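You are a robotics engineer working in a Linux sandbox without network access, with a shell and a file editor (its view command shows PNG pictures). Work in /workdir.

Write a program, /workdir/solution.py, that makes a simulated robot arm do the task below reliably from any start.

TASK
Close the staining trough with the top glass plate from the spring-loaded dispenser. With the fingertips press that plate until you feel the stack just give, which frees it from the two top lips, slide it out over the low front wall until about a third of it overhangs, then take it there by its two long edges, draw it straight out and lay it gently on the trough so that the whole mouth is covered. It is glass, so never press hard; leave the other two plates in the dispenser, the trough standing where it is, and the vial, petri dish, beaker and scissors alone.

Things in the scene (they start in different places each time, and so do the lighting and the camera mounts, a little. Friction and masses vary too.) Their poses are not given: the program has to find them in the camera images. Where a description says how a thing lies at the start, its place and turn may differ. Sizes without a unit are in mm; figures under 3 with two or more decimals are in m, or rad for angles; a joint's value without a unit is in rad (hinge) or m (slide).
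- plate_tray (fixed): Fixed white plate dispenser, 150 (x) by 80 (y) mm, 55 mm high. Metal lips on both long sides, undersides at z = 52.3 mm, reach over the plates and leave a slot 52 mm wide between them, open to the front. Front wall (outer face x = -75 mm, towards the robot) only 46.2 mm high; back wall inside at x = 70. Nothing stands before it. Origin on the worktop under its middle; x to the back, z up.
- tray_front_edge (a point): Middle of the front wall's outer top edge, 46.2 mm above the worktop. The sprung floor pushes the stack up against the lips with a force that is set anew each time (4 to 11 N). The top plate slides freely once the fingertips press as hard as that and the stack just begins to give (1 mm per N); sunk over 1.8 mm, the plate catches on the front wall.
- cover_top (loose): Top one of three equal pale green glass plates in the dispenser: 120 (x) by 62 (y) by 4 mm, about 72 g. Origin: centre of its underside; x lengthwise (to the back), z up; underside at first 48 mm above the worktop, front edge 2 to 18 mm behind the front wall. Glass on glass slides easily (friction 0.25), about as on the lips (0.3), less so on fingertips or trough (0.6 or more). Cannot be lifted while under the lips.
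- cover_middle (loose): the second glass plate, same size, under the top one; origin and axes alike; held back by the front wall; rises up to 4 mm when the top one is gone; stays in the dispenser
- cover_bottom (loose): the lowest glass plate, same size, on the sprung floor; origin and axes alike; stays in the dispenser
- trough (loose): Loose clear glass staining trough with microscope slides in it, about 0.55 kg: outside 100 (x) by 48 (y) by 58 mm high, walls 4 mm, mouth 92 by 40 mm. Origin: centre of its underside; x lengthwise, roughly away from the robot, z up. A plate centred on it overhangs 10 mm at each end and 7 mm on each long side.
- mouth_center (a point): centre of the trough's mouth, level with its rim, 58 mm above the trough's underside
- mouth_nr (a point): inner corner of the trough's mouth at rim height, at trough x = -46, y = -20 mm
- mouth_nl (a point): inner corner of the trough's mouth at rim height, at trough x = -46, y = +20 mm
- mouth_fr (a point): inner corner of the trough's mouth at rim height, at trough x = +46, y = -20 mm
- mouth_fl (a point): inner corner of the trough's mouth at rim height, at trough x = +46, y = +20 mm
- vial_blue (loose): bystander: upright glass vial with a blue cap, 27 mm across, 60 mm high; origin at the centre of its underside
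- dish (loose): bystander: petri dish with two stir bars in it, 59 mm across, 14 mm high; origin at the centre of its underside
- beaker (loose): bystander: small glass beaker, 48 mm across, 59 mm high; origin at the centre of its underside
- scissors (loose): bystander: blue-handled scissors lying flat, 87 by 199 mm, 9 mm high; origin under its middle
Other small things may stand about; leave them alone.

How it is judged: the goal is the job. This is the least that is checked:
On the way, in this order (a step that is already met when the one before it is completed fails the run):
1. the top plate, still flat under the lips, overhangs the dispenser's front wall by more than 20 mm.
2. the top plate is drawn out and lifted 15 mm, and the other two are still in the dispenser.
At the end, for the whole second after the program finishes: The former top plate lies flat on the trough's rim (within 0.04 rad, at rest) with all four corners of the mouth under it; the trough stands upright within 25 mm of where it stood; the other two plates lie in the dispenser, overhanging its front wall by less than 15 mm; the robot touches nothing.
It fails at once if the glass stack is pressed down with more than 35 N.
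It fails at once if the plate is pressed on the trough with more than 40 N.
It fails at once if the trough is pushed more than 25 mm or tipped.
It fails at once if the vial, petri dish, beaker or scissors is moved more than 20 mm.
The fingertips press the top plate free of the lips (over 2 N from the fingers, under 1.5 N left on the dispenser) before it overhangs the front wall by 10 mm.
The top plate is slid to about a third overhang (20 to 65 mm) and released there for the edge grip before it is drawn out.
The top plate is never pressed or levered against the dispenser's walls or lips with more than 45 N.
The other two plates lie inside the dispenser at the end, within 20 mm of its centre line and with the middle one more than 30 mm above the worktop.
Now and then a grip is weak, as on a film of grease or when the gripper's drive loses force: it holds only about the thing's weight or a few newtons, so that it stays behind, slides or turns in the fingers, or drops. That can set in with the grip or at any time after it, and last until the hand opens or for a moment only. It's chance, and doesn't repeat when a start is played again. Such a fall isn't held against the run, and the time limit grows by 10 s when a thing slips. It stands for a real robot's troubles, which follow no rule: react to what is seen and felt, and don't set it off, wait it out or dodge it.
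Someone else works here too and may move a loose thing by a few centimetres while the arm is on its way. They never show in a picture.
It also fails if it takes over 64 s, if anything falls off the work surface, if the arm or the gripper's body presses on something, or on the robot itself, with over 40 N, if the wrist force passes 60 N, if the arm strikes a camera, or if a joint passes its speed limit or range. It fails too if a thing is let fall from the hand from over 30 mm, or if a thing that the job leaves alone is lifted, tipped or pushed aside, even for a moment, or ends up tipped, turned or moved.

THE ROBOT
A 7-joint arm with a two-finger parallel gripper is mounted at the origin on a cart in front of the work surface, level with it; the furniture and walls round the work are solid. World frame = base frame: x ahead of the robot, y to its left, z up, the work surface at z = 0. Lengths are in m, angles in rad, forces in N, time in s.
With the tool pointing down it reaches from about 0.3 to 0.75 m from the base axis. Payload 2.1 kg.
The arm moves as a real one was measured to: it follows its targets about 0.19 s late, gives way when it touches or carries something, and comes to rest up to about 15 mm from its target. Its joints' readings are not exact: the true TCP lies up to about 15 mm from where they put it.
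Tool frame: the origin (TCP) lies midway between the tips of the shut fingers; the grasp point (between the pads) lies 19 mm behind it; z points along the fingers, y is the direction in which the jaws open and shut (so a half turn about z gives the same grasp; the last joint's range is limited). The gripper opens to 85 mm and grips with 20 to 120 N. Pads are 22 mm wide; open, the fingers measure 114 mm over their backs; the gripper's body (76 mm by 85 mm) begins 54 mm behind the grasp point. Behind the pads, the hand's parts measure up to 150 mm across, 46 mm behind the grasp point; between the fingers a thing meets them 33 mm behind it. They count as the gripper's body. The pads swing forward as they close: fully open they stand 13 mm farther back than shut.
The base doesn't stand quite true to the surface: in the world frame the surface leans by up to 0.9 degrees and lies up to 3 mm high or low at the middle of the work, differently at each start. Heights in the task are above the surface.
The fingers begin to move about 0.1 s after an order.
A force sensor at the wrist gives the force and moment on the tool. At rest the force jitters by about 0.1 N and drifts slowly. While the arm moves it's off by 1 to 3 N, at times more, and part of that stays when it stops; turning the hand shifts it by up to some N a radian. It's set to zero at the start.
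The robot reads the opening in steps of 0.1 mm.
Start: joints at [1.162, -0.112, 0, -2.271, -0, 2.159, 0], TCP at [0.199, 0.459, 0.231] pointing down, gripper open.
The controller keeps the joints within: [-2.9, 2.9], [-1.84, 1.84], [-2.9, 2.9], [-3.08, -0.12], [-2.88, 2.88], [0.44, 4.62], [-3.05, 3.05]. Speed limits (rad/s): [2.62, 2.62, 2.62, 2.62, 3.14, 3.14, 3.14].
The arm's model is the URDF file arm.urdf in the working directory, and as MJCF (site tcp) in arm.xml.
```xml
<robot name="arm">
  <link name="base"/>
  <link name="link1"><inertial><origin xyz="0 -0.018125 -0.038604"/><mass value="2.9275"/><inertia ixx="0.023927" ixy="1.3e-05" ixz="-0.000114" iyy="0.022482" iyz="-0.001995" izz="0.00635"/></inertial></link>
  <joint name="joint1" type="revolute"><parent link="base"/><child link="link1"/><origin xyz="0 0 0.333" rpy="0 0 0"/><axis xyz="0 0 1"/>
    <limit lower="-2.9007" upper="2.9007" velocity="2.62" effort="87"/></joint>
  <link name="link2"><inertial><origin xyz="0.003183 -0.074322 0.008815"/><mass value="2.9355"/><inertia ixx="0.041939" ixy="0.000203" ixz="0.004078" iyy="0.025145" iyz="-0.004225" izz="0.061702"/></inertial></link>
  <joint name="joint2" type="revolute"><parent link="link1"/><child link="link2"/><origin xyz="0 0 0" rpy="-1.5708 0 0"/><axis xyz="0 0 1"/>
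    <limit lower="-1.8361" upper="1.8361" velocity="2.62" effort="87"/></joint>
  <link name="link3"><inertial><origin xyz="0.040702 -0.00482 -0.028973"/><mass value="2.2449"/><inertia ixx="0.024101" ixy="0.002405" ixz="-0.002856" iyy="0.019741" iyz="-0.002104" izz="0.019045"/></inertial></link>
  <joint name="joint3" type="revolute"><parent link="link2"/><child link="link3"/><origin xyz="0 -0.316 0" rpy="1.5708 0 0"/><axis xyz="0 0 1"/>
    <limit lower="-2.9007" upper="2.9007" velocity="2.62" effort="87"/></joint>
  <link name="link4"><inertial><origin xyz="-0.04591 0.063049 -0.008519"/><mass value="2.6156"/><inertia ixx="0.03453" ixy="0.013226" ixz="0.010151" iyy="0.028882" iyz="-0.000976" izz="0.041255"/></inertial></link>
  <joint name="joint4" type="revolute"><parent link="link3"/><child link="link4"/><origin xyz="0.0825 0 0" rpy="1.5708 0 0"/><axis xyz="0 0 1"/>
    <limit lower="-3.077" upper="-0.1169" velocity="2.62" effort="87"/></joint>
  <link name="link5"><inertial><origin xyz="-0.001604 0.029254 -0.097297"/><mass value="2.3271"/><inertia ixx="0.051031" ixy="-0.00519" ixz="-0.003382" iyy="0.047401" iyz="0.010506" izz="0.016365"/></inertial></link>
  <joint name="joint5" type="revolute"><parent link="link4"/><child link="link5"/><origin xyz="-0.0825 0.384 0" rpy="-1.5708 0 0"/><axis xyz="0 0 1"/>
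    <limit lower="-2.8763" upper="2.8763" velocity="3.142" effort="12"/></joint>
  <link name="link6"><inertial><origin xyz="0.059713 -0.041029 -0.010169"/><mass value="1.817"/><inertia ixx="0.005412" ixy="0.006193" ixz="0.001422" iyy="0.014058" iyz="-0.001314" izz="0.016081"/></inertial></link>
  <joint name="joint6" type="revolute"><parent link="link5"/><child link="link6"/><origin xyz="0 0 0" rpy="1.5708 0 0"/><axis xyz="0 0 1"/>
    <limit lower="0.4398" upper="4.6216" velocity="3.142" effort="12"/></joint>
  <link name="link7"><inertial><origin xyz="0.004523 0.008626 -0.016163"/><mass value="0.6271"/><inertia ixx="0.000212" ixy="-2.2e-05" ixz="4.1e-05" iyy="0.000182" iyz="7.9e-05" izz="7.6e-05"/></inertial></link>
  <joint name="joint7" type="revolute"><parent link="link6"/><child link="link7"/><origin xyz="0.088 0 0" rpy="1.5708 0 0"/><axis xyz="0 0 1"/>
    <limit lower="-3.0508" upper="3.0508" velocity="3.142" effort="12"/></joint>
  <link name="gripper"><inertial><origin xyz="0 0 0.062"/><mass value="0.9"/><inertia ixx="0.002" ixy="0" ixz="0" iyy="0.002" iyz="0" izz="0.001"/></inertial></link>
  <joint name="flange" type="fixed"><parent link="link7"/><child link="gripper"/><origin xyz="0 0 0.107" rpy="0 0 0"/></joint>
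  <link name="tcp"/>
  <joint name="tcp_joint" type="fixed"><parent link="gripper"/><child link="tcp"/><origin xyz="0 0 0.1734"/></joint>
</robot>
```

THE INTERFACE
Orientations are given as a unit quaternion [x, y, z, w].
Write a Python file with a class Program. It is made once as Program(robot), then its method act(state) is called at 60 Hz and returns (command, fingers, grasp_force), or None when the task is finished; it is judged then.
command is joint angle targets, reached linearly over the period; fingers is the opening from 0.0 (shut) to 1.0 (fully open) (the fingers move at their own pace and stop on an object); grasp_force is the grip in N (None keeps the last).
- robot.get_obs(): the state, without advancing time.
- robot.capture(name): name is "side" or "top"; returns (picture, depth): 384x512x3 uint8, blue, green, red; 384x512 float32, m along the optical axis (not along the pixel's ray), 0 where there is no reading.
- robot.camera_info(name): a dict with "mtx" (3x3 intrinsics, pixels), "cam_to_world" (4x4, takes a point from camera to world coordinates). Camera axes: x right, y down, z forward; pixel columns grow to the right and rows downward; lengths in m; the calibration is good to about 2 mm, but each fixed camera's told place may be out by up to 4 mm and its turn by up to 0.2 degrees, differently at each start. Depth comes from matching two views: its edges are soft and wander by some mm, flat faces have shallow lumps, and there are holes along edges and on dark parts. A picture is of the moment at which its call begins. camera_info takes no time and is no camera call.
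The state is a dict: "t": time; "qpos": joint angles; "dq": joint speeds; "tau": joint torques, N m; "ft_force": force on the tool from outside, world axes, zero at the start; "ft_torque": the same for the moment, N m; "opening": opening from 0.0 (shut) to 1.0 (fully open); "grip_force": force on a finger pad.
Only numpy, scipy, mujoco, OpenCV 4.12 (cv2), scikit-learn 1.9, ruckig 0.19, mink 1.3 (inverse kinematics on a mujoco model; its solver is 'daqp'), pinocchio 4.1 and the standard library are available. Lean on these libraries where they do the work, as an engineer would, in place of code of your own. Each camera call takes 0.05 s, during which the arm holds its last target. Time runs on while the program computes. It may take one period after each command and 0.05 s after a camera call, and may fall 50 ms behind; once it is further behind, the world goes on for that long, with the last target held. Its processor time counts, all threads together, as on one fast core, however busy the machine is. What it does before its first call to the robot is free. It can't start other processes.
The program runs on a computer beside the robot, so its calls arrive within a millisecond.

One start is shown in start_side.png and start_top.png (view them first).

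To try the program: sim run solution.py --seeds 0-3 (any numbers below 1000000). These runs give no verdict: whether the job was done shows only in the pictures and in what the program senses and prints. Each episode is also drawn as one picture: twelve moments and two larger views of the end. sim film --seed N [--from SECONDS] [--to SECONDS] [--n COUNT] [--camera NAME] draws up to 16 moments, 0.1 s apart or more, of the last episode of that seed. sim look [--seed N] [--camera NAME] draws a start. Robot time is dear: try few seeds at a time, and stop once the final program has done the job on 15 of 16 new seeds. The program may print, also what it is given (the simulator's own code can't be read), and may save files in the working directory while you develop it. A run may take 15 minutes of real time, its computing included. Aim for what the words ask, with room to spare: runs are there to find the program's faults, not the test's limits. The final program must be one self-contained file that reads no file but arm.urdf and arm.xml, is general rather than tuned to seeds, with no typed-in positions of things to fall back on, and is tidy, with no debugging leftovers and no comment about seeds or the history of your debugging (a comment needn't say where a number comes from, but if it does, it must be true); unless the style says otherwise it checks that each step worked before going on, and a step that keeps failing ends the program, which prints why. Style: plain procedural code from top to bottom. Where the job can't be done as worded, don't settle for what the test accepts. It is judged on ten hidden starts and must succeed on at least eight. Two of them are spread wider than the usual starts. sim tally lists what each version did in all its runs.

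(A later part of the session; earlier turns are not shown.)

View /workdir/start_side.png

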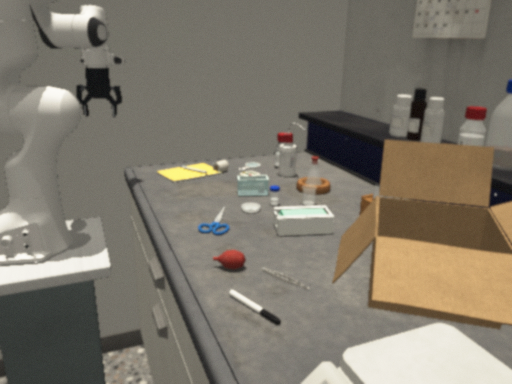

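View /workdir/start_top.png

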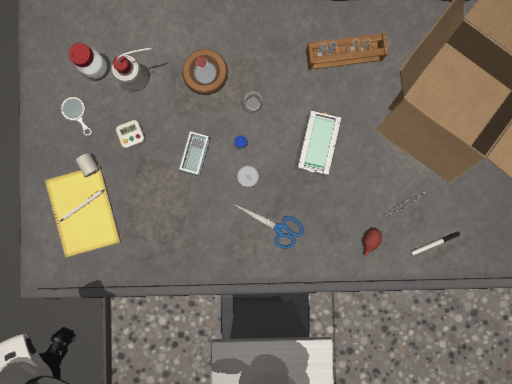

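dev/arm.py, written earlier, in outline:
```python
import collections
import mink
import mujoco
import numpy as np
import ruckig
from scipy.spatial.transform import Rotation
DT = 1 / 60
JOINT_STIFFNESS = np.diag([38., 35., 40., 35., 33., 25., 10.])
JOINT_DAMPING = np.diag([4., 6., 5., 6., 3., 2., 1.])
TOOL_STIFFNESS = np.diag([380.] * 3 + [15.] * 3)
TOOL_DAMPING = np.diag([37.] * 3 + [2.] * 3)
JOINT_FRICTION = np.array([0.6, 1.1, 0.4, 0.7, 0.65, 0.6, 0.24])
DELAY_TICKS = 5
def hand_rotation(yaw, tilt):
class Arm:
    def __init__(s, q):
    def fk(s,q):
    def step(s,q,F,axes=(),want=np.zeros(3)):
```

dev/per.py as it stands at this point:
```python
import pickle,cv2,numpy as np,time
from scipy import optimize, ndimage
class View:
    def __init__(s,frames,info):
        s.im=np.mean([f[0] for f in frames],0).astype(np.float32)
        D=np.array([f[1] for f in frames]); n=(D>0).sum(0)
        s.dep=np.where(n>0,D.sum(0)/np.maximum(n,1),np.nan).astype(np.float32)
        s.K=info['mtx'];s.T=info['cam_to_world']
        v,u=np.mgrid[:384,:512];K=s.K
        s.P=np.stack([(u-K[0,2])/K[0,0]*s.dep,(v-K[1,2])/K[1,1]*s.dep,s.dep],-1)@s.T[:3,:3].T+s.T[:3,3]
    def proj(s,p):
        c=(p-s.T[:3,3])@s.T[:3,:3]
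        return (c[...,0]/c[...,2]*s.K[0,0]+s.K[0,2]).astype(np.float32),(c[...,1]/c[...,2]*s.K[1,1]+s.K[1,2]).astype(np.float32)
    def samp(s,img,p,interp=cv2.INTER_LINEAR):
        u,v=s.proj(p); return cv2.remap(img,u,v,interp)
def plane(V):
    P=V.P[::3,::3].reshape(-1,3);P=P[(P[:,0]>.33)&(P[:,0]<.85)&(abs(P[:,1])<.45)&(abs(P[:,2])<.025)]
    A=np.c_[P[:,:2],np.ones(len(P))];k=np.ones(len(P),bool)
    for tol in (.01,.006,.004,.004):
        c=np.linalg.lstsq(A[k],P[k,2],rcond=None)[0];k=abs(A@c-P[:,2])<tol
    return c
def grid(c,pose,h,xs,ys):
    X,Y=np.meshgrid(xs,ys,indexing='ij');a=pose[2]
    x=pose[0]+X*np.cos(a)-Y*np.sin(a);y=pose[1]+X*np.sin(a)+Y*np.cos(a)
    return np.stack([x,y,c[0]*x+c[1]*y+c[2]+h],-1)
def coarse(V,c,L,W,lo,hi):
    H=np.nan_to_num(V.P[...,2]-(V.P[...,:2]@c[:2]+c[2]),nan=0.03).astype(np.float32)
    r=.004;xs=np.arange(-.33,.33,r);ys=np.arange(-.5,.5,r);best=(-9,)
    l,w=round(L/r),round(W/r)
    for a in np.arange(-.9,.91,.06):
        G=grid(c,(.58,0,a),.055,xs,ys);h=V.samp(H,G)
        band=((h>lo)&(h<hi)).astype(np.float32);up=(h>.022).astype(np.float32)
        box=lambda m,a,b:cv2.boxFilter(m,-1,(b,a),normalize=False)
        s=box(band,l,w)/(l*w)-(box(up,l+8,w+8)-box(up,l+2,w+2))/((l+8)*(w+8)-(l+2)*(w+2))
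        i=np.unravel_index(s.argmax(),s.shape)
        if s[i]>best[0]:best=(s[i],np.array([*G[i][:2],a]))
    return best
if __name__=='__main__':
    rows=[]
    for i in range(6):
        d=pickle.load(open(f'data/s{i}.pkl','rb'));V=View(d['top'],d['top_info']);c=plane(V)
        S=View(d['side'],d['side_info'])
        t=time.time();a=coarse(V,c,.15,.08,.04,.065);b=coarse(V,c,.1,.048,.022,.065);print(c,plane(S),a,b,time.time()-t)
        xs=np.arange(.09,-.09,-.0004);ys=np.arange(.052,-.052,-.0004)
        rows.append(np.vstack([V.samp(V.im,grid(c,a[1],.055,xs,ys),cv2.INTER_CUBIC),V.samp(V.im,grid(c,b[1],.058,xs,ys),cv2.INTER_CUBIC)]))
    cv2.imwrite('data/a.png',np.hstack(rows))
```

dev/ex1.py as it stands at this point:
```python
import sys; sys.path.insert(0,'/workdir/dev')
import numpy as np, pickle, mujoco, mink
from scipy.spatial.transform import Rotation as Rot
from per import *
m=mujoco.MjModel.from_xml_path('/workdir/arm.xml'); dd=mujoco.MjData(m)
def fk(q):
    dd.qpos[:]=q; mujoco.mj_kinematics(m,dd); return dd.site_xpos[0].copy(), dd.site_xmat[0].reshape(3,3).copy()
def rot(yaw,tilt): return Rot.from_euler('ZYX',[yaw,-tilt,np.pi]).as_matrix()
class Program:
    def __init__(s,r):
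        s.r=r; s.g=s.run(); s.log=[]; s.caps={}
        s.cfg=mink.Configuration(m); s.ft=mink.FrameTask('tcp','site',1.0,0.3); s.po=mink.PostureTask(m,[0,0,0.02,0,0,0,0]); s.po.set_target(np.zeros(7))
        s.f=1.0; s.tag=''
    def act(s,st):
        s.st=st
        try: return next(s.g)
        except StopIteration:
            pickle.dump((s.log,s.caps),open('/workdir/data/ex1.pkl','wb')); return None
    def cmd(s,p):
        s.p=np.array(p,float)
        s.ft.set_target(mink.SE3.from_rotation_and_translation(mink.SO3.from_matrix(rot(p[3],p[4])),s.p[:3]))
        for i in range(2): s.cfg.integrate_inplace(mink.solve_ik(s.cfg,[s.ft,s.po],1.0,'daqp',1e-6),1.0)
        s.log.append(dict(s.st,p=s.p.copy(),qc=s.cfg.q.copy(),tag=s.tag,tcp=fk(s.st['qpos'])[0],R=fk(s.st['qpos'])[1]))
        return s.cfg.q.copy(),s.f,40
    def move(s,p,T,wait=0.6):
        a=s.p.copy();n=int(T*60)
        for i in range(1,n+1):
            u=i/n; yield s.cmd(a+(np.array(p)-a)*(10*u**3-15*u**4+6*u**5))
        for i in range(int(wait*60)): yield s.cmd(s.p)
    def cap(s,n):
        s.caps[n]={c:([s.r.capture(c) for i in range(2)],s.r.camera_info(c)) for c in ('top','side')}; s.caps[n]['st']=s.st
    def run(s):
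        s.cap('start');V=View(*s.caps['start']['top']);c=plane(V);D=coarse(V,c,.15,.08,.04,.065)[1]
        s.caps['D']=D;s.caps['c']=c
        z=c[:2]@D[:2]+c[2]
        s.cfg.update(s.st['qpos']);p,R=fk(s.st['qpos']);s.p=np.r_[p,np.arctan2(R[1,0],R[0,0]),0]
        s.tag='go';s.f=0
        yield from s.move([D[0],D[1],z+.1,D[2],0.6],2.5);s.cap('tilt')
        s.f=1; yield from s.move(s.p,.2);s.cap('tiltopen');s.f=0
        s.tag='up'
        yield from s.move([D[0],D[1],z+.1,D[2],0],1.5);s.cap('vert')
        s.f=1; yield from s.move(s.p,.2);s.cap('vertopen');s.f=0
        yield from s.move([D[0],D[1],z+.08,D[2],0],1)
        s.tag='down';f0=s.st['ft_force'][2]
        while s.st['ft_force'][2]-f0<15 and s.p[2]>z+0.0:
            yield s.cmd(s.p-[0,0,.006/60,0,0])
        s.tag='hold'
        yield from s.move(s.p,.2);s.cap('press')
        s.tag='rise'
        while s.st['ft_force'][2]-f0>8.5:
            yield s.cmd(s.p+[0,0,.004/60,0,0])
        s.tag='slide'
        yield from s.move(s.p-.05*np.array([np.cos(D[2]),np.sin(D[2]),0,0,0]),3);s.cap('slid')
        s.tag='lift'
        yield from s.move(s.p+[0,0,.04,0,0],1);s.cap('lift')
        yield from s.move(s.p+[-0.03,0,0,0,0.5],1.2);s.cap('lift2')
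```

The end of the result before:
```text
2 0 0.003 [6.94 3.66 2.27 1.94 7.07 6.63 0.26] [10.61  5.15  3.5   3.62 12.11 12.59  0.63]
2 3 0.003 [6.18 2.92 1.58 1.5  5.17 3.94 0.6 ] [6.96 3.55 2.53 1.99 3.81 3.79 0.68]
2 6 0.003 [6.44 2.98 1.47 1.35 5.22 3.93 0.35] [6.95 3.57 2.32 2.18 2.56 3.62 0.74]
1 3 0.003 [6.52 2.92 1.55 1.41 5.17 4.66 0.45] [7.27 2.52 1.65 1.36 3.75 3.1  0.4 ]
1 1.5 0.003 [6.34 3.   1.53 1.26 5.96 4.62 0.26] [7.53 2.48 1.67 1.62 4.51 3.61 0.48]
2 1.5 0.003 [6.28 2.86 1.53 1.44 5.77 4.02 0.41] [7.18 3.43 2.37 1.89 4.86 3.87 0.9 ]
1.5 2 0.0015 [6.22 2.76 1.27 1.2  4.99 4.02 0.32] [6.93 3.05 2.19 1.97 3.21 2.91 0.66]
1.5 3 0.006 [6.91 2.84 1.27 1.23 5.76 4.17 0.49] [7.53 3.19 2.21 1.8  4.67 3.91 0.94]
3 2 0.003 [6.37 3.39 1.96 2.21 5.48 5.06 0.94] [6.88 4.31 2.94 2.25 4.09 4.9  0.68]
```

```bash
cd /workdir; sed -i 's/^P=dict.*/P=dict(ki=1.2,lam=3.,eps=.003,kf=1\/550)/' dev/arm.py; cat >> dev/per.py <<'E'
def outline(L,W,step=.004):
    xs=np.linspace(-L/2,L/2,int(L/step))[1:-1];ys=np.linspace(-W/2,W/2,int(W/step))[1:-1]
    pts=[(x,s*W/2,0,s) for s in(-1,1) for x in xs]+[(s*L/2,y,s,0) for s in(-1,1) for y in ys]
    a=np.array(pts);return a[:,:2],a[:,2:]
def place(c,poses,pts,h):
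    poses=np.atleast_2d(poses);co,si=np.cos(poses[:,2:]),np.sin(poses[:,2:])
    x=poses[:,:1]+co*pts[:,0]-si*pts[:,1];y=poses[:,1:2]+si*pts[:,0]+co*pts[:,1]
    return np.stack([x,y,c[0]*x+c[1]*y+c[2]+h],-1)
def refine(V,c,pose,L,W,h,rim=False):
    p,n=outline(L,W);g=V.im.mean(2)
    for span in (.008,.002,.0006):
        s=np.linspace(-1,1,9);G=pose+np.stack(np.meshgrid(s*span,s*span,s*span*12),-1).reshape(-1,3)
        at=lambda o:V.samp(g,place(c,G,p+n*o,h))
        if rim: sc=(2*at(-.002)-at(.002)-at(-.006)).mean(1)
        else:
            P=place(c,pose,p,h)[0];N=place(c,pose,p+n,h)[0]-P
            w=np.where(((V.T[:3,3]-P)[:,:2]*N[:,:2]).sum(1)>0.04,.3,1)
            sc=(at(-.0015)-at(.0015))@w/w.sum()
        pose=G[sc.argmax()]
    return pose,sc.max()
E
cat > dev/v3.py <<'E'
import sys;sys.path.insert(0,'dev')
from per import *
rows=[]
for i in range(6):
    d=pickle.load(open(f'data/s{i}.pkl','rb'));V=View(d['top'][:2],d['top_info']);c=plane(V)
    a=coarse(V,c,.15,.08,.04,.065);b=coarse(V,c,.1,.048,.022,.065);t=time.time()
    a=refine(V,c,a[1],.15,.08,.055);b=refine(V,c,b[1],.1,.048,.058,True);print(a,b,time.time()-t)
    xs=np.arange(.09,-.09,-.0004);ys=np.arange(.052,-.052,-.0004)
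    A=V.samp(V.im,grid(c,a[0],.055,xs,ys),cv2.INTER_CUBIC);B=V.samp(V.im,grid(c,b[0],.058,xs,ys),cv2.INTER_CUBIC)
    cv2.rectangle(A,(30,37),(230,412),(0,0,255));cv2.rectangle(B,(70,100),(190,350),(0,0,255))
    rows.append(np.vstack([A,B]))
cv2.imwrite('data/a.png',np.clip(np.hstack(rows),0,255).astype(np.uint8))
E
python dev/v3.py
cat > dev/ex2.py <<'E'
import sys; sys.path.insert(0,'/workdir/dev')
import numpy as np, pickle,time
from per import *
from arm import *
class Program:
    def __init__(s,r):
        s.r=r; s.A=Arm(np.array([1.162, -0.112, 0, -2.271, -0, 2.159, 0])); s.g=s.run(); s.log=[]; s.caps={}
        s.f=1.0; s.tag='';s.f0=np.zeros(3)
    def act(s,st):
        s.st=st;s.F=st['ft_force']-s.f0
        try: return next(s.g)
        except StopIteration:
            pickle.dump((s.log,s.caps),open('/workdir/data/ex2_%d.pkl'%(s.caps['D'][0]*1000),'wb')); return None
    def cmd(s,**k):
        qc=s.A.step(s.st['qpos'],s.F,**k)
        s.log.append(dict(s.st,p=s.A.ref.copy(),qc=qc,tag=s.tag,tcp=s.A.p,R=s.A.R,F=s.F))
        return qc,s.f,40
    def move(s,p,v,a,wait=0.4,**k):
        for r in path(s.A.ref,p,v,a):
            s.A.ref=r; yield s.cmd(**k)
        for i in range(int(wait*60)): yield s.cmd(**k)
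    def cap(s,n):
        s.caps[n]={c:([s.r.capture(c) for i in range(1)],s.r.camera_info(c)) for c in ('top','side')}; s.caps[n]['st']=s.st
    def run(s):
        s.cap('start');V=View(*s.caps['start']['top']);c=plane(V);D=refine(V,c,coarse(V,c,.15,.08,.04,.065)[1],.15,.08,.055)[0]
        s.caps['D']=D;s.caps['c']=c
        at=lambda x,y,z,t:np.r_[place(c,D,np.array([[x,y]]),z)[0,0],D[2],t]
        s.tag='go';s.f=0
        yield from s.move(at(0,0,.09,.6),.5,1);s.cap('t6')
        yield from s.move(at(0,0,.075,.45),.2,.6);s.cap('t45')
        s.f0=s.st['ft_force'];s.F=s.F*0
        s.tag='down'
        while s.F[2]<1.5 and s.A.ref[2]>at(0,0,.03,0)[2]:
            s.A.ref[2]-=.012/60;yield s.cmd()
        s.tag='ramp';z0=s.A.p[2];f=2;Z=np.array([0,0,1.])
        while f<14 and s.A.p[2]>z0-.0013:
            f+=4/60;s.A.ref[2]=s.A.p[2];yield s.cmd(axes=[Z],want=Z*f)
        f=s.F[2];s.tag='hold'
        for i in range(30): yield s.cmd(axes=[Z],want=Z*f)
        s.cap('press');s.tag='slide'
        b=at(-.052,0,0,.45);b[2]=s.A.ref[2]
        yield from s.move(b,.025,.1,axes=[Z],want=Z*f)
        s.tag='lift';s.cap('slid')
        yield from s.move(s.A.ref+[0,0,.025,0,0],.1,.5,0);s.f=1
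        yield from s.move(at(-.17,0,.1,.45),.3,1);s.cap('back')
E
time sim run dev/ex2.py --seeds 0,2,4
```

View /workdir/data/a.png

```text
(array([ 0.67381839,  0.08152201, -0.294     ]), np.float64(85.10567311590056)) (array([ 0.54746512, -0.13557737, -0.198     ]), np.float32(151.46542)) 0.035671234130859375
(array([ 0.62660473, -0.06510526,  0.27      ]), np.float64(76.93542497318946)) (array([ 0.56030502,  0.31359544, -0.174     ]), np.float32(161.93225)) 0.03613901138305664
(array([ 0.58758024,  0.18937584, -0.2478    ]), np.float64(71.7762397157634)) (array([ 0.54729734, -0.21935365, -0.4098    ]), np.float32(166.17622)) 0.033447980880737305
(array([ 0.58880151, -0.13843535,  0.0516    ]), np.float64(83.63181456583409)) (array([ 0.55979531,  0.1901898 , -0.3084    ]), np.float32(160.58328)) 0.036623477935791016
(array([ 0.62665476,  0.25961106, -0.2544    ]), np.float64(67.59275567926511)) (array([ 0.58268652, -0.16299806, -0.45      ]), np.float32(126.77125)) 0.03481698036193848
(array([ 0.61267488, -0.13126503, -0.1302    ]), np.float64(73.56628333812874)) (array([ 0.53372778,  0.32730268, -0.4782    ]), np.float32(144.27603)) 0.0333094596862793
seed 0: ran (14.25 s)
  peaks (forces smoothed over 0.04 s; joint_speed as a share of its limit): {'wrist_N': 10.86, 'joint_speed': 0.69}
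seed 2: ran (13.97 s)
  peaks (forces smoothed over 0.04 s; joint_speed as a share of its limit): {'wrist_N': 9.6, 'joint_speed': 0.78}
seed 4: ran (13.17 s, 0.06 s of it while the program computed)
  peaks (forces smoothed over 0.04 s; joint_speed as a share of its limit): {'wrist_N': 9.84, 'joint_speed': 0.7}
seed 0 drawn, picture: /workdir/pics/film_10_0.png
seed 2 drawn, picture: /workdir/pics/film_10_2.png
seed 4 drawn, picture: /workdir/pics/film_10_4.png
3 run

real	0m51.803s
user	0m0.030s
sys	0m0.008s
```

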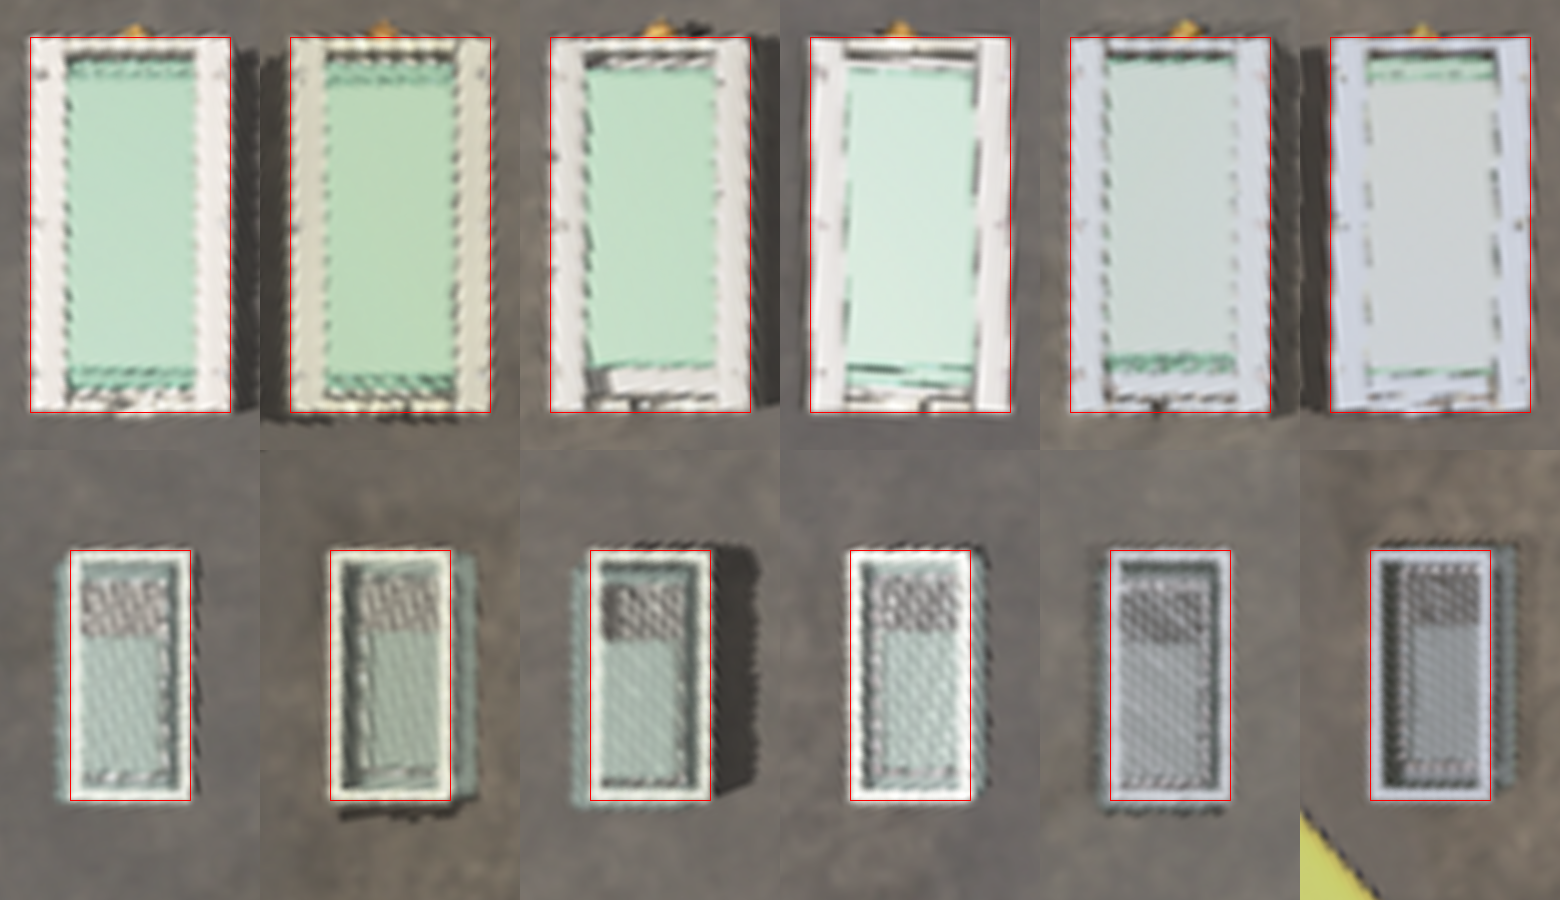

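```bash
cd /workdir; cat > dev/v4.py <<'E'
import pickle,numpy as np,cv2,sys,glob
sys.path.insert(0,'dev')
from per import *
from arm import *
np.set_printoptions(precision=1,suppress=True,linewidth=200)
out=[]
for fn in sorted(glob.glob('data/ex2_*')):
  log,caps=pickle.load(open(fn,'rb'));D=caps['D'];c=caps['c'];print(fn)
  Rz=Rotation.from_euler('z',D[2]).as_matrix();o=place(c,D,np.zeros((1,2)),0)[0,0]
  for k,l in enumerate(log):
    if k%{'go':30,'down':20,'ramp':6,'hold':8,'slide':12,'lift':20}[l['tag']]==0:print('%.2f'%l['t'],l['tag'],(l['p'][:3]-o)@Rz*1e3,(l['tcp']-o)@Rz*1e3,l['F']@Rz,Rotation.from_matrix(l['R']@hand_rotation(*l['p'][3:]).T).as_rotvec()*1e3)
  A=Arm(log[0]['qpos']);r=[]
  for n,cam in [('t6','top'),('t45','top'),('slid','top'),('back','top'),('t6','side')]:
    V=View(*caps[n][cam]);p,R,_=A.fk(caps[n]['st']['qpos']);u,v=V.proj(p if n!='back' else p+[.07,0,0]);u0=int(u)-32;v0=int(v)-40
    im=cv2.resize(V.im[v0:v0+80,u0:u0+64].astype(np.uint8),None,fx=5,fy=5,interpolation=cv2.INTER_CUBIC)
    u,v=V.proj(p);cv2.circle(im,(int((u-u0+.5)*5),int((v-v0+.5)*5)),3,(0,0,255),-1);r.append(im)
  out.append(np.hstack(r))
cv2.imwrite('data/a.png',np.vstack(out))
E
python dev/v4.py
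```

View /workdir/data/a.png

```text
data/ex2_587.pkl
0.00 go [-442.6  166.6  227. ] [-442.7  166.3  225.4] [0. 0. 0.] [-2.8  1.2  0. ]
0.60 go [-354.5  133.4  199.7] [-383.8  146.4  206.7] [-2.6  1.   0.8] [-33.9  30.9  97.3]
1.10 go [-166.    62.5  141.4] [-202.    72.9  148.2] [ 0.9 -0.2  1.4] [-20.7  54.7 107.6]
1.60 go [-10.3   3.9  93.2] [-18.4   1.6  98.2] [ 1.5  1.1 -0.5] [ 6.3 70.7 54.3]
2.10 go [-0.  0. 90.] [-3.6  7.5 80.5] [ 0.3  1.  -0.6] [8.1 7.1 1.3]
2.70 go [ 0.   0.  80.4] [-0.4  1.  87.3] [-0.9 -0.6  0.1] [ -6.  -49.8  -8.5]
3.20 go [ 0.  0. 75.] [ 0.3 -2.4 73.7] [-0.3 -0.5  0.1] [ 0.5  0.8 -8.5]
3.63 down [ 0.   0.  73.2] [ 0.4 -1.  73.8] [ 0.1 -0.2  0.1] [ 1.5  0.4 -4.6]
3.97 down [ 0.   0.  69.2] [-1.3 -0.3 69.2] [-0.1  0.3 -0. ] [ 0.9  4.9 -0.1]
4.30 down [ 0.   0.  65.2] [-1.  -0.1 65.6] [ 0.1  0.2 -0. ] [0.1 3.5 0.8]
4.63 down [ 0.   0.  61.2] [-0.6  0.1 62. ] [-0.1  0.1  0.4] [0.  2.1 0.6]
4.97 down [ 0.   0.  57.2] [-0.4  0.3 58.1] [-0.3 -0.2 -0.1] [0.2 1.3 0.5]
5.10 ramp [ 0.   0.  56.8] [-0.3  0.4 56.7] [-0.6 -0.7  2.1] [0.3 0.9 0.5]
5.20 ramp [ 0.   0.  56.9] [-0.1  0.6 57. ] [-0.7 -1.7 -0.6] [ 0.5 -0.7  0.6]
5.30 ramp [ 0.   0.  56.9] [ 0.5  0.3 56.8] [-0.6 -0.1  0.4] [ 1.3 -0.9 -0.2]
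5.40 ramp [ 0.   0.  56.5] [ 0.6  0.3 56.5] [-2.6 -1.   4.7] [ 1.3 -0.7  0.1]
5.50 ramp [ 0.   0.  56.5] [ 0.6  0.3 56.5] [-2.5 -1.   4.9] [ 1.1 -0.9  0.5]
5.60 ramp [ 0.   0.  56.5] [ 0.6  0.3 56.5] [-2.3 -0.9  5. ] [ 1.1 -0.9  0.5]
5.70 ramp [ 0.   0.  56.6] [ 0.6  0.3 56.6] [-2.1 -0.9  4.2] [ 1.1 -1.   0.5]
5.80 ramp [ 0.   0.  56.6] [ 0.6  0.4 56.6] [-1.9 -0.8  3.6] [ 1.1 -1.   0.5]
5.90 ramp [ 0.   0.  56.6] [ 0.6  0.3 56.6] [-1.8 -0.7  3.6] [ 1.1 -1.   0.5]
6.00 ramp [ 0.   0.  56.6] [ 0.6  0.4 56.6] [-1.7 -0.7  3.6] [ 1.1 -1.   0.5]
6.10 ramp [ 0.   0.  56.6] [ 0.6  0.3 56.5] [-1.7 -0.7  4.7] [ 1.1 -0.9  0.5]
6.20 ramp [ 0.   0.  56.4] [ 0.5  0.3 56.4] [-1.4 -0.6  6.5] [ 0.8 -0.8  0.8]
6.30 ramp [ 0.   0.  56.4] [ 0.5  0.3 56.4] [-1.3 -0.8  6.7] [ 0.5 -1.   1.3]
6.40 ramp [ 0.   0.  56.4] [ 0.5  0.3 56.4] [-1.5 -0.9  6.8] [ 0.5 -1.   1.3]
6.50 ramp [ 0.   0.  56.4] [ 0.5  0.3 56.4] [-1.5 -0.9  7. ] [ 0.5 -1.   1.3]
6.60 ramp [ 0.   0.  56.3] [ 0.5  0.3 56.3] [-1.4 -0.9  7.3] [ 0.5 -0.9  1.3]
6.70 ramp [ 0.   0.  56.3] [ 0.5  0.3 56.3] [-1.1 -0.6  7.6] [ 0.5 -0.9  1.2]
6.80 ramp [ 0.   0.  56.2] [ 0.4  0.3 56.2] [-1.  -0.4  8. ] [ 0.5 -0.8  1.1]
6.90 ramp [ 0.   0.  56.1] [ 0.4  0.2 56.1] [-0.9 -0.4  8.3] [ 0.3 -0.9  1.1]
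7.00 ramp [ 0.   0.  55.9] [ 0.4  0.2 55.8] [-0.7 -0.3  8.6] [ 0.2 -0.9  1. ]
7.10 hold [ 0.   0.  55.5] [ 0.4  0.2 55.3] [-1.1 -0.4  9.2] [-0.1 -0.7  0.9]
7.23 hold [ 0.   0.  55.5] [ 0.5  0.3 54.8] [-1.8 -0.9  9.6] [-0.3 -0.5  0.7]
7.37 hold [ 0.   0.  55.5] [ 0.5  0.3 54.8] [-2.  -0.8  9.5] [-0.3 -0.5  0.7]
7.50 hold [ 0.   0.  55.5] [ 0.5  0.3 54.8] [-1.9 -0.8  9.5] [-0.3 -0.5  0.7]
7.80 slide [-0.2 -0.  55.5] [ 0.5  0.3 54.8] [-1.9 -0.8  9.5] [-0.3 -0.5  0.7]
8.00 slide [-2.9 -0.  55.5] [ 0.4  0.3 55.1] [-1.2 -0.5  9. ] [-0.2 -0.8  0.7]
8.20 slide [-7.9  0.  55.5] [-0.3  0.3 56.2] [ 3.  -0.4  7. ] [-0.3 -4.6  0.1]
8.40 slide [-13.1   0.   55.5] [-3.4  0.7 56. ] [ 3.2 -0.1  7.4] [-0.9 -7.3  0.1]
8.60 slide [-18.3  -0.   55.5] [-9.5  1.1 55.8] [ 3.2 -0.1  6.8] [-0.6 -7.   0.2]
8.80 slide [-23.4  -0.   55.5] [-16.    1.1  55.6] [ 2.9 -0.1  7.9] [-0.1 -6.1  0.1]
9.00 slide [-28.6  -0.   55.5] [-22.1   0.7  55.4] [2.1 0.  7.9] [ 0.1 -5.3 -0.1]
9.20 slide [-33.7  -0.   55.5] [-28.2   0.4  55.1] [3.1 0.4 7.2] [ 0.4 -4.4 -0.1]
9.40 slide [-38.9  -0.   55.5] [-34.2   0.4  54.9] [2.5 0.3 8.6] [ 0.8 -3.7  0.1]
9.60 slide [-44.    0.   55.5] [-40.2   0.6  54.7] [ 3.  -0.7  8. ] [ 1.5 -3.   0.7]
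9.80 slide [-49.1  -0.   55.5] [-46.1   1.1  54.4] [ 2.8 -0.5  8.1] [ 2.3 -2.3  1.4]
10.00 slide [-51.8  -0.   55.5] [-50.7   1.5  54.2] [ 2.3 -0.1  8.7] [ 3.2 -2.2  1.7]
10.20 slide [-52.   -0.   55.5] [-51.5   1.5  54.2] [2.8 0.2 8.3] [ 3.4 -2.3  1.4]
10.40 slide [-52.   -0.   55.5] [-51.5   1.5  54.2] [2.8 0.2 8.2] [ 3.4 -2.3  1.3]
10.83 lift [-52.   -0.   59.5] [-51.4   1.9  56.2] [ 0.8 -0.4  0.8] [ 4.2 -5.   1.4]
11.17 lift [-52.   -0.   79.9] [-59.3   0.5  68.9] [-0.8  0.5  0.3] [ 7.5  9.9 -2.2]
11.50 lift [-62.4  -0.   82.2] [-57.2  -0.4  76.9] [ 0.8  0.1 -0.5] [ 3.4  5.  -4. ]
11.83 lift [-141.6    0.    95.3] [-122.7    3.2   87.6] [ 0.3 -1.1  0.5] [1.8 6.9 2.9]
12.17 lift [-170.   -0.  100.] [-173.5   -2.4   97.2] [-0.1  0.2 -0.8] [ 1.1  5.6 -0.6]
12.50 lift [-170.   -0.  100.] [-172.5   -3.5   98.6] [ 0.1 -0.3 -0.3] [-3.7  3.2 -4.3]
data/ex2_626.pkl
0.00 go [-464.3   85.   237.2] [-464.3   84.8  235.7] [0. 0. 0.] [-2.8  1.2  0. ]
0.66 go [-372.4   68.2  208.1] [-403.6   74.5  215.5] [-0.9 -0.8  1.3] [-35.3  31.8  97.6]
1.16 go [-175.8   32.2  145.8] [-214.2   35.9  152. ] [-2.6  1.9  1.5] [-21.9  55.9 108.2]
1.66 go [-11.8   2.2  93.7] [-27.8   1.9  98.9] [-0.3  0.7 -0.2] [ 6.6 33.6 50.7]
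2.16 go [ 0.  0. 90.] [ 2.3 -0.9 85.5] [-0.5  0.3 -0.3] [ 3.5 -1.5 -7.8]
2.76 go [ 0.   0.  80.4] [ 1.5 -0.  88. ] [-0.8  0.5  0.9] [ -3.9 -51.3  -8.5]
3.26 go [ 0.  0. 75.] [ 1.2  0.9 74.7] [ 0.1  0.8 -0.4] [ 6.  -5.5 -3.9]
3.69 down [ 0.   0.  73.2] [ 1.3  1.1 74.7] [-0.1 -0.  -0.1] [ 5.4 -4.6 -1.8]
4.03 down [ 0.   0.  69.2] [-0.8  0.8 69.9] [-0.3 -0.2 -0.5] [ 2.7  2.  -0.3]
4.16 ramp [ 0.   0.  68.8] [-0.8  0.9 68.9] [-0.4 -0.3  0.6] [1.1 2.1 1.2]
4.26 ramp [ 0.   0.  68.6] [-0.5  1.2 68.6] [-1.  -0.5  2.7] [0.6 1.6 1.4]
4.36 ramp [ 0.   0.  68.5] [-0.4  1.3 68.5] [-1.8 -0.9  4.1] [0.3 1.1 1.8]
4.46 ramp [ 0.   0.  68.6] [-0.3  1.4 68.6] [-0.8 -0.6  2.8] [0.2 0.8 2.1]
4.56 ramp [ 0.   0.  68.6] [-0.3  1.4 68.7] [-1.3 -0.6  2. ] [0.2 0.8 2. ]
4.66 ramp [ 0.   0.  68.7] [-0.3  1.3 68.7] [-0.5 -0.1  2.8] [0.1 0.8 2.2]
4.76 ramp [ 0.   0.  68.6] [-0.2  1.3 68.6] [-1.1  0.1  3.2] [0.1 0.7 2. ]
4.86 ramp [ 0.   0.  68.5] [-0.2  1.2 68.5] [-1.5  0.2  4.6] [0.  0.7 1.7]
4.96 ramp [ 0.   0.  68.5] [-0.2  1.2 68.5] [-2.1  0.2  5.7] [-0.1  0.4  1.4]
5.06 ramp [ 0.   0.  68.4] [-0.2  1.2 68.4] [-2.3  0.1  6.1] [-0.1  0.2  1.2]
5.16 ramp [ 0.   0.  68.4] [-0.2  1.2 68.4] [-2.3  0.2  6.3] [-0.2  0.1  1.2]
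5.26 ramp [ 0.   0.  68.4] [-0.2  1.1 68.4] [-2.2  0.3  6.6] [-0.3  0.1  1.3]
5.36 ramp [ 0.   0.  68.4] [-0.3  1.1 68.4] [-2.2  0.6  7. ] [-0.3  0.1  1.3]
5.46 ramp [ 0.   0.  68.3] [-0.3  1.1 68.3] [-2.5  0.2  7.8] [ 0.4 -0.2  1.4]
5.56 ramp [ 0.   0.  68.2] [-0.3  1.1 68.2] [-2.7  0.3  8.5] [ 1.6 -0.4  1.9]
5.66 ramp [ 0.   0.  68.1] [-0.3  1.1 68.1] [-2.7  0.6  8.8] [ 2.1 -0.4  2.1]
5.76 ramp [ 0.   0.  68.1] [-0.3  1.1 68.1] [-2.8  0.5  8.8] [ 2.1 -0.4  2.1]
5.86 ramp [ 0.   0.  68.1] [-0.3  1.1 68.1] [-2.8  0.3  8.8] [ 2.1 -0.4  2.1]
5.96 ramp [ 0.   0.  68.1] [-0.3  1.1 68.1] [-2.7  0.5  8.9] [ 2.1 -0.4  2.1]
6.06 ramp [ 0.  0. 68.] [-0.4  1.1 68. ] [-2.4  0.5  8.8] [ 2.1 -0.4  2.1]
6.16 ramp [ 0.  0. 68.] [-0.4  1.  68. ] [-2.3  0.6  8.7] [ 2.1 -0.5  2. ]
6.26 ramp [ 0.   0.  67.9] [-0.4  1.  67.8] [-2.   0.9  9.2] [ 1.9 -0.6  1.8]
6.36 hold [ 0.   0.  67.7] [-0.6  0.8 67.3] [-0.8  1.7  9.7] [ 1.5 -0.3  1.4]
6.49 hold [ 0.   0.  67.7] [-0.4  0.9 67.2] [-1.9  1.2  9.6] [ 1.4 -0.8  1.2]
6.62 hold [ 0.   0.  67.7] [-0.4  0.9 67.2] [-2.   1.2  9.8] [ 1.4 -0.7  1.2]
6.76 hold [ 0.   0.  67.7] [-0.4  0.9 67.2] [-2.   1.2  9.6] [ 1.4 -0.7  1.2]
7.06 slide [-0.3  0.  67.7] [-0.4  0.9 67.2] [-2.1  1.1  9.7] [ 1.4 -0.8  1.2]
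7.26 slide [-3.7  0.  67.7] [-0.4  1.  67.4] [-1.9  0.9  9.4] [ 1.5 -0.9  1.3]
7.46 slide [-8.8  0.  67.7] [-1.   0.9 68.1] [2.4 1.5 7.4] [ 0.6 -4.8  0.2]
7.66 slide [-14.    0.   67.7] [-3.3 -0.1 67.8] [2.7 1.4 8.2] [-1.8 -7.4 -0.9]
7.86 slide [-19.2   0.   67.7] [-8.7 -0.5 67.7] [3.2 0.9 8.1] [ 0.3 -7.4 -0.8]
8.06 slide [-24.3  -0.   67.7] [-15.   -0.6  67.6] [3.3 0.5 7.8] [ 2.3 -6.7 -0.8]
8.26 slide [-29.5   0.   67.7] [-21.8  -0.6  67.4] [3.1 0.8 8.4] [ 2.  -5.3 -1.1]
8.46 slide [-34.7   0.   67.7] [-28.5  -0.5  67.2] [1.9 0.4 8.3] [ 1.7 -4.1 -0.9]
8.66 slide [-39.8  -0.   67.7] [-34.9  -0.4  66.9] [ 3.  -0.1  8.6] [ 1.4 -3.  -0.6]
8.86 slide [-45.    0.   67.7] [-40.9  -0.4  66.7] [ 2.4 -0.1  8.5] [ 1.1 -2.2 -0.4]
9.06 slide [-49.9   0.   67.7] [-46.4  -0.3  66.5] [ 2.6 -0.   8.9] [ 0.9 -1.9 -0.2]
9.26 slide [-51.9  -0.   67.7] [-50.2  -0.3  66.4] [ 3.  -0.1  8.8] [ 1.  -1.7 -0.3]
9.46 slide [-52.    0.   67.7] [-50.7  -0.3  66.4] [ 3.  -0.4  8.8] [ 1.  -1.7 -0.2]
9.66 slide [-52.    0.   67.7] [-50.8  -0.2  66.4] [ 3.2 -0.5  8.8] [ 1.  -1.7 -0.2]
9.89 lift [-52.    0.   67.7] [-50.9  -0.1  66.4] [ 2.9 -0.9  9.2] [ 1.  -1.6  0.1]
10.22 lift [-52.    0.   84.8] [-58.    0.7  73.8] [-0.6  1.   0.1] [ 1.5  4.  -2.7]
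10.56 lift [-52.3   0.   92.7] [-57.3   0.3  88.9] [-0.  -0.2 -0.1] [ 1.6  4.8 -4.7]
10.89 lift [-102.4   -0.    96.6] [-80.8   1.4  92.1] [ 0.4 -0.6 -0.1] [0.9 4.9 1.8]
11.22 lift [-167.8    0.   101.6] [-166.     1.4   97.1] [-2.7 -0.1  0.8] [2.8 9.6 2.1]
11.56 lift [-170.    -0.   101.8] [-174.6   -3.5   99.5] [-0.6 -0.  -0. ] [-2.4  7.9 -3.3]
data/ex2_673.pkl
0.00 go [-564.3  222.3  226.7] [-564.4  222.   225.1] [0. 0. 0.] [-2.8  1.2  0. ]
0.60 go [-455.8  179.5  200.4] [-490.7  196.1  207.2] [-2.7  0.4  0.5] [-33.1  28.   96. ]
1.10 go [-223.7   88.1  144.2] [-268.7  102.5  149.8] [ 0.8 -0.6 -0.2] [-18.9  56.  106.6]
1.60 go [-20.5   8.1  95. ] [-42.5   7.3  98.7] [ 1.9 -0.1  0.6] [ 2.6 44.  54.3]
2.10 go [-0. -0. 90.] [-1.9  1.4 85.5] [ 0.9 -1.4  0.8] [ 8.8  0.5 -0.7]
2.70 go [-0. -0. 82.] [ 0.   3.5 88.7] [ 0.1 -0.5  0.1] [ -5.9 -49.6  -5.3]
3.20 go [ 0.  0. 75.] [ 0.3  1.3 74.4] [ 1.2 -1.   0.3] [ 7.4 -3.9 -3.6]
3.63 down [ 0.   0.  73.6] [ 0.6  1.4 74.5] [-0.1  0.3  0.1] [ 4.  -3.  -1.6]
3.97 down [ 0.   0.  69.6] [-0.7  0.2 70.2] [-0.2 -0.  -0.3] [ 0.8  3.1 -0. ]
4.30 down [ 0.   0.  65.6] [-1.1 -2.5 65. ] [ 0.2 -0.1  0.1] [-4.2  7.1 -0.9]
4.63 down [ 0.   0.  61.6] [-0.8 -1.4 61.9] [ 0.1  0.2 -0.1] [-3.   4.6 -0.5]
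4.90 ramp [ 0.   0.  59.3] [-0.5 -0.7 59.3] [-1.1 -0.7  2.5] [-1.9  2.7 -0.2]
5.00 ramp [ 0.   0.  59.7] [ 0.1 -0.4 59.7] [1.3 1.4 2.3] [-1.4  0.3  0.2]
5.10 ramp [ 0.   0.  59.3] [ 0.4 -0.3 59.2] [-1.1 -0.1  2.8] [-0.7 -0.1  0.4]
5.20 ramp [ 0.   0.  59.2] [ 0.8 -0.1 59.3] [-0.6 -0.5  2.3] [-0.4 -1.3  0.8]
5.30 ramp [ 0.   0.  59.3] [ 0.9 -0.  59.3] [-0.  -0.   1.7] [-0.4 -1.5  0.7]
5.40 ramp [ 0.   0.  59.3] [ 1.  -0.  59.3] [-1.  -0.1  2.2] [-0.4 -1.6  0.7]
5.50 ramp [ 0.   0.  59.2] [ 1.  -0.  59.2] [-1.6 -0.7  3.9] [-0.4 -1.5  0.7]
5.60 ramp [ 0.   0.  59.2] [ 1.  -0.  59.2] [-1.6 -0.8  4.5] [-0.4 -1.4  0.7]
5.70 ramp [ 0.   0.  59.1] [ 1.  -0.  59.1] [-1.7 -0.6  4.9] [-0.4 -1.4  0.7]
5.80 ramp [ 0.   0.  59.1] [ 1.  -0.  59.1] [-1.7 -0.6  4.8] [-0.4 -1.4  0.7]
5.90 ramp [ 0.   0.  59.1] [ 1.  -0.  59.1] [-1.6 -0.7  4.9] [-0.4 -1.4  0.8]
6.00 ramp [ 0.   0.  59.1] [ 1.  -0.  59.1] [-1.4 -0.6  5. ] [-0.4 -1.4  0.7]
6.10 ramp [ 0.   0.  59.1] [ 1. -0. 59.] [-1.4 -0.6  6. ] [-0.4 -1.2  0.7]
6.20 ramp [ 0.  0. 59.] [ 0.9 -0.  59. ] [-1.5 -0.8  6.9] [-0.3 -1.2  0.5]
6.30 ramp [ 0.  0. 59.] [ 0.9 -0.  59. ] [-1.5 -0.9  7.2] [-0.3 -1.2  0.3]
6.40 ramp [ 0.   0.  58.9] [ 0.9 -0.1 58.9] [-1.5 -0.9  7.5] [-0.2 -1.1  0.1]
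6.50 ramp [ 0.   0.  58.9] [ 0.9 -0.1 58.9] [-1.5 -0.7  7.9] [-0.2 -1.1  0. ]
6.60 ramp [ 0.   0.  58.9] [ 0.9 -0.1 58.9] [-1.5 -0.9  8.3] [-0.1 -1.1 -0. ]
6.70 ramp [ 0.   0.  58.9] [ 0.9 -0.1 58.8] [-1.3 -0.8  8.7] [ 0.3 -1.5  0.4]
6.80 ramp [ 0.   0.  58.8] [ 0.9 -0.1 58.8] [-1.5 -0.8  9.2] [ 0.9 -2.1  0.9]
6.90 ramp [ 0.   0.  58.7] [ 0.8 -0.1 58.7] [-1.4 -0.8  9.6] [ 1.1 -2.4  1. ]
7.00 ramp [ 0.   0.  58.7] [ 0.8 -0.1 58.7] [-1.4 -0.6  9.5] [ 1.1 -2.3  1. ]
7.10 ramp [ 0.   0.  58.6] [ 0.8 -0.1 58.6] [-1.3 -0.5  9.9] [ 1.2 -2.2  0.9]
7.20 ramp [ 0.   0.  58.5] [ 0.7 -0.1 58.5] [-0.7 -0.3 10.4] [ 1.  -2.1  0.9]
7.30 ramp [ 0.   0.  58.3] [ 0.6 -0.1 58.3] [-0.2 -0.3 10.4] [ 0.9 -2.   0.8]
7.40 ramp [ 0.   0.  58.1] [ 0.6 -0.2 58.1] [ 0.3 -0.3 10.6] [ 0.8 -1.8  0.7]
7.50 hold [ 0.   0.  58.1] [ 0.6 -0.1 57.8] [ 0.7 -0.3 10.6] [ 0.7 -1.8  0.5]
7.63 hold [ 0.   0.  58.1] [ 0.6 -0.1 57.9] [-0.2 -0.6 10.8] [ 0.8 -1.9  0.5]
7.77 hold [ 0.   0.  58.1] [ 0.6 -0.1 57.9] [-0.2 -0.5 10.7] [ 0.8 -2.   0.5]
7.90 hold [ 0.   0.  58.1] [ 0.7 -0.1 57.9] [-0.4 -0.5 10.6] [ 0.8 -2.   0.5]
8.20 slide [-0.8  0.  58.1] [ 0.7 -0.1 57.9] [-0.4 -0.6 10.6] [ 0.8 -2.   0.5]
8.40 slide [-5.  -0.  58.1] [ 0.5  0.1 58. ] [ 1.1 -1.7 10.4] [ 0.3 -2.8  0.4]
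8.60 slide [-10.2  -0.   58.1] [-0.8  0.1 58.4] [ 3.4 -0.4  9.1] [-3.  -6.5 -0.3]
8.80 slide [-15.5  -0.   58.1] [-5.3  1.  58.2] [ 3.4 -0.2  9.1] [  1.5 -10.    1.5]
9.00 slide [-20.7   0.   58.1] [-11.3   1.2  58.2] [ 3.2 -0.8  9.6] [  4.2 -10.6   2.1]
9.20 slide [-25.9   0.   58.1] [-17.7   1.6  58.1] [ 3.6 -0.8  8.7] [ 3.5 -9.   1.7]
9.40 slide [-31.1  -0.   58.1] [-23.9   1.9  57.9] [ 2.9 -0.3  9.5] [ 2.5 -7.5  1.2]
9.60 slide [-36.4  -0.   58.1] [-30.1   1.6  57.7] [ 4.2 -0.2  9.9] [ 1.4 -6.2  0.6]
9.80 slide [-41.6  -0.   58.1] [-36.    1.2  57.6] [3.3 0.1 9.5] [ 2.4 -5.9  0.8]
10.00 slide [-46.8  -0.   58.1] [-42.1   0.7  57.3] [3.  0.5 9.3] [ 1.8 -4.4  0.5]
10.20 slide [-51.1   0.   58.1] [-48.    0.3  57. ] [2.8 0.4 9.5] [ 0.9 -3.1  0.1]
10.40 slide [-52.   -0.   58.1] [-51.    0.1  56.9] [2.9 0.2 9.9] [ 0.6 -2.4 -0.4]
10.60 slide [-52.   -0.   58.1] [-51.1   0.1  56.9] [ 3.3  0.3 10. ] [ 0.6 -2.3 -0.4]
10.80 slide [-52.   -0.   58.1] [-51.1   0.1  56.9] [3.2 0.2 9.8] [ 0.6 -2.3 -0.4]
11.17 lift [-52.   -0.   65.2] [-52.9   0.3  58.8] [-0.7 -0.  -0.4] [ 2.6 -2.7 -1. ]
11.50 lift [-52.  -0.  83.] [-58.7   0.5  74.3] [ 0.  -0.3 -0.9] [ 5.4  8.9 -3.2]
11.83 lift [-70.8  -0.   85.9] [-60.5   0.5  80.1] [ 1.6 -0.8 -0.3] [ 1.8  7.1 -2.4]
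12.17 lift [-152.7    0.    98. ] [-136.1    3.9   91.3] [-0.4 -0.2 -1.3] [2.9 6.3 4.2]
12.50 lift [-170.    -0.   100.5] [-176.6   -1.8   97.1] [-0.   0.3 -0.1] [ 1.6 10.1 -2.5]
12.83 lift [-170.    -0.   100.5] [-175.3   -2.2   98.2] [-0.2  0.2  0.1] [-1.   8.1 -3.5]
```

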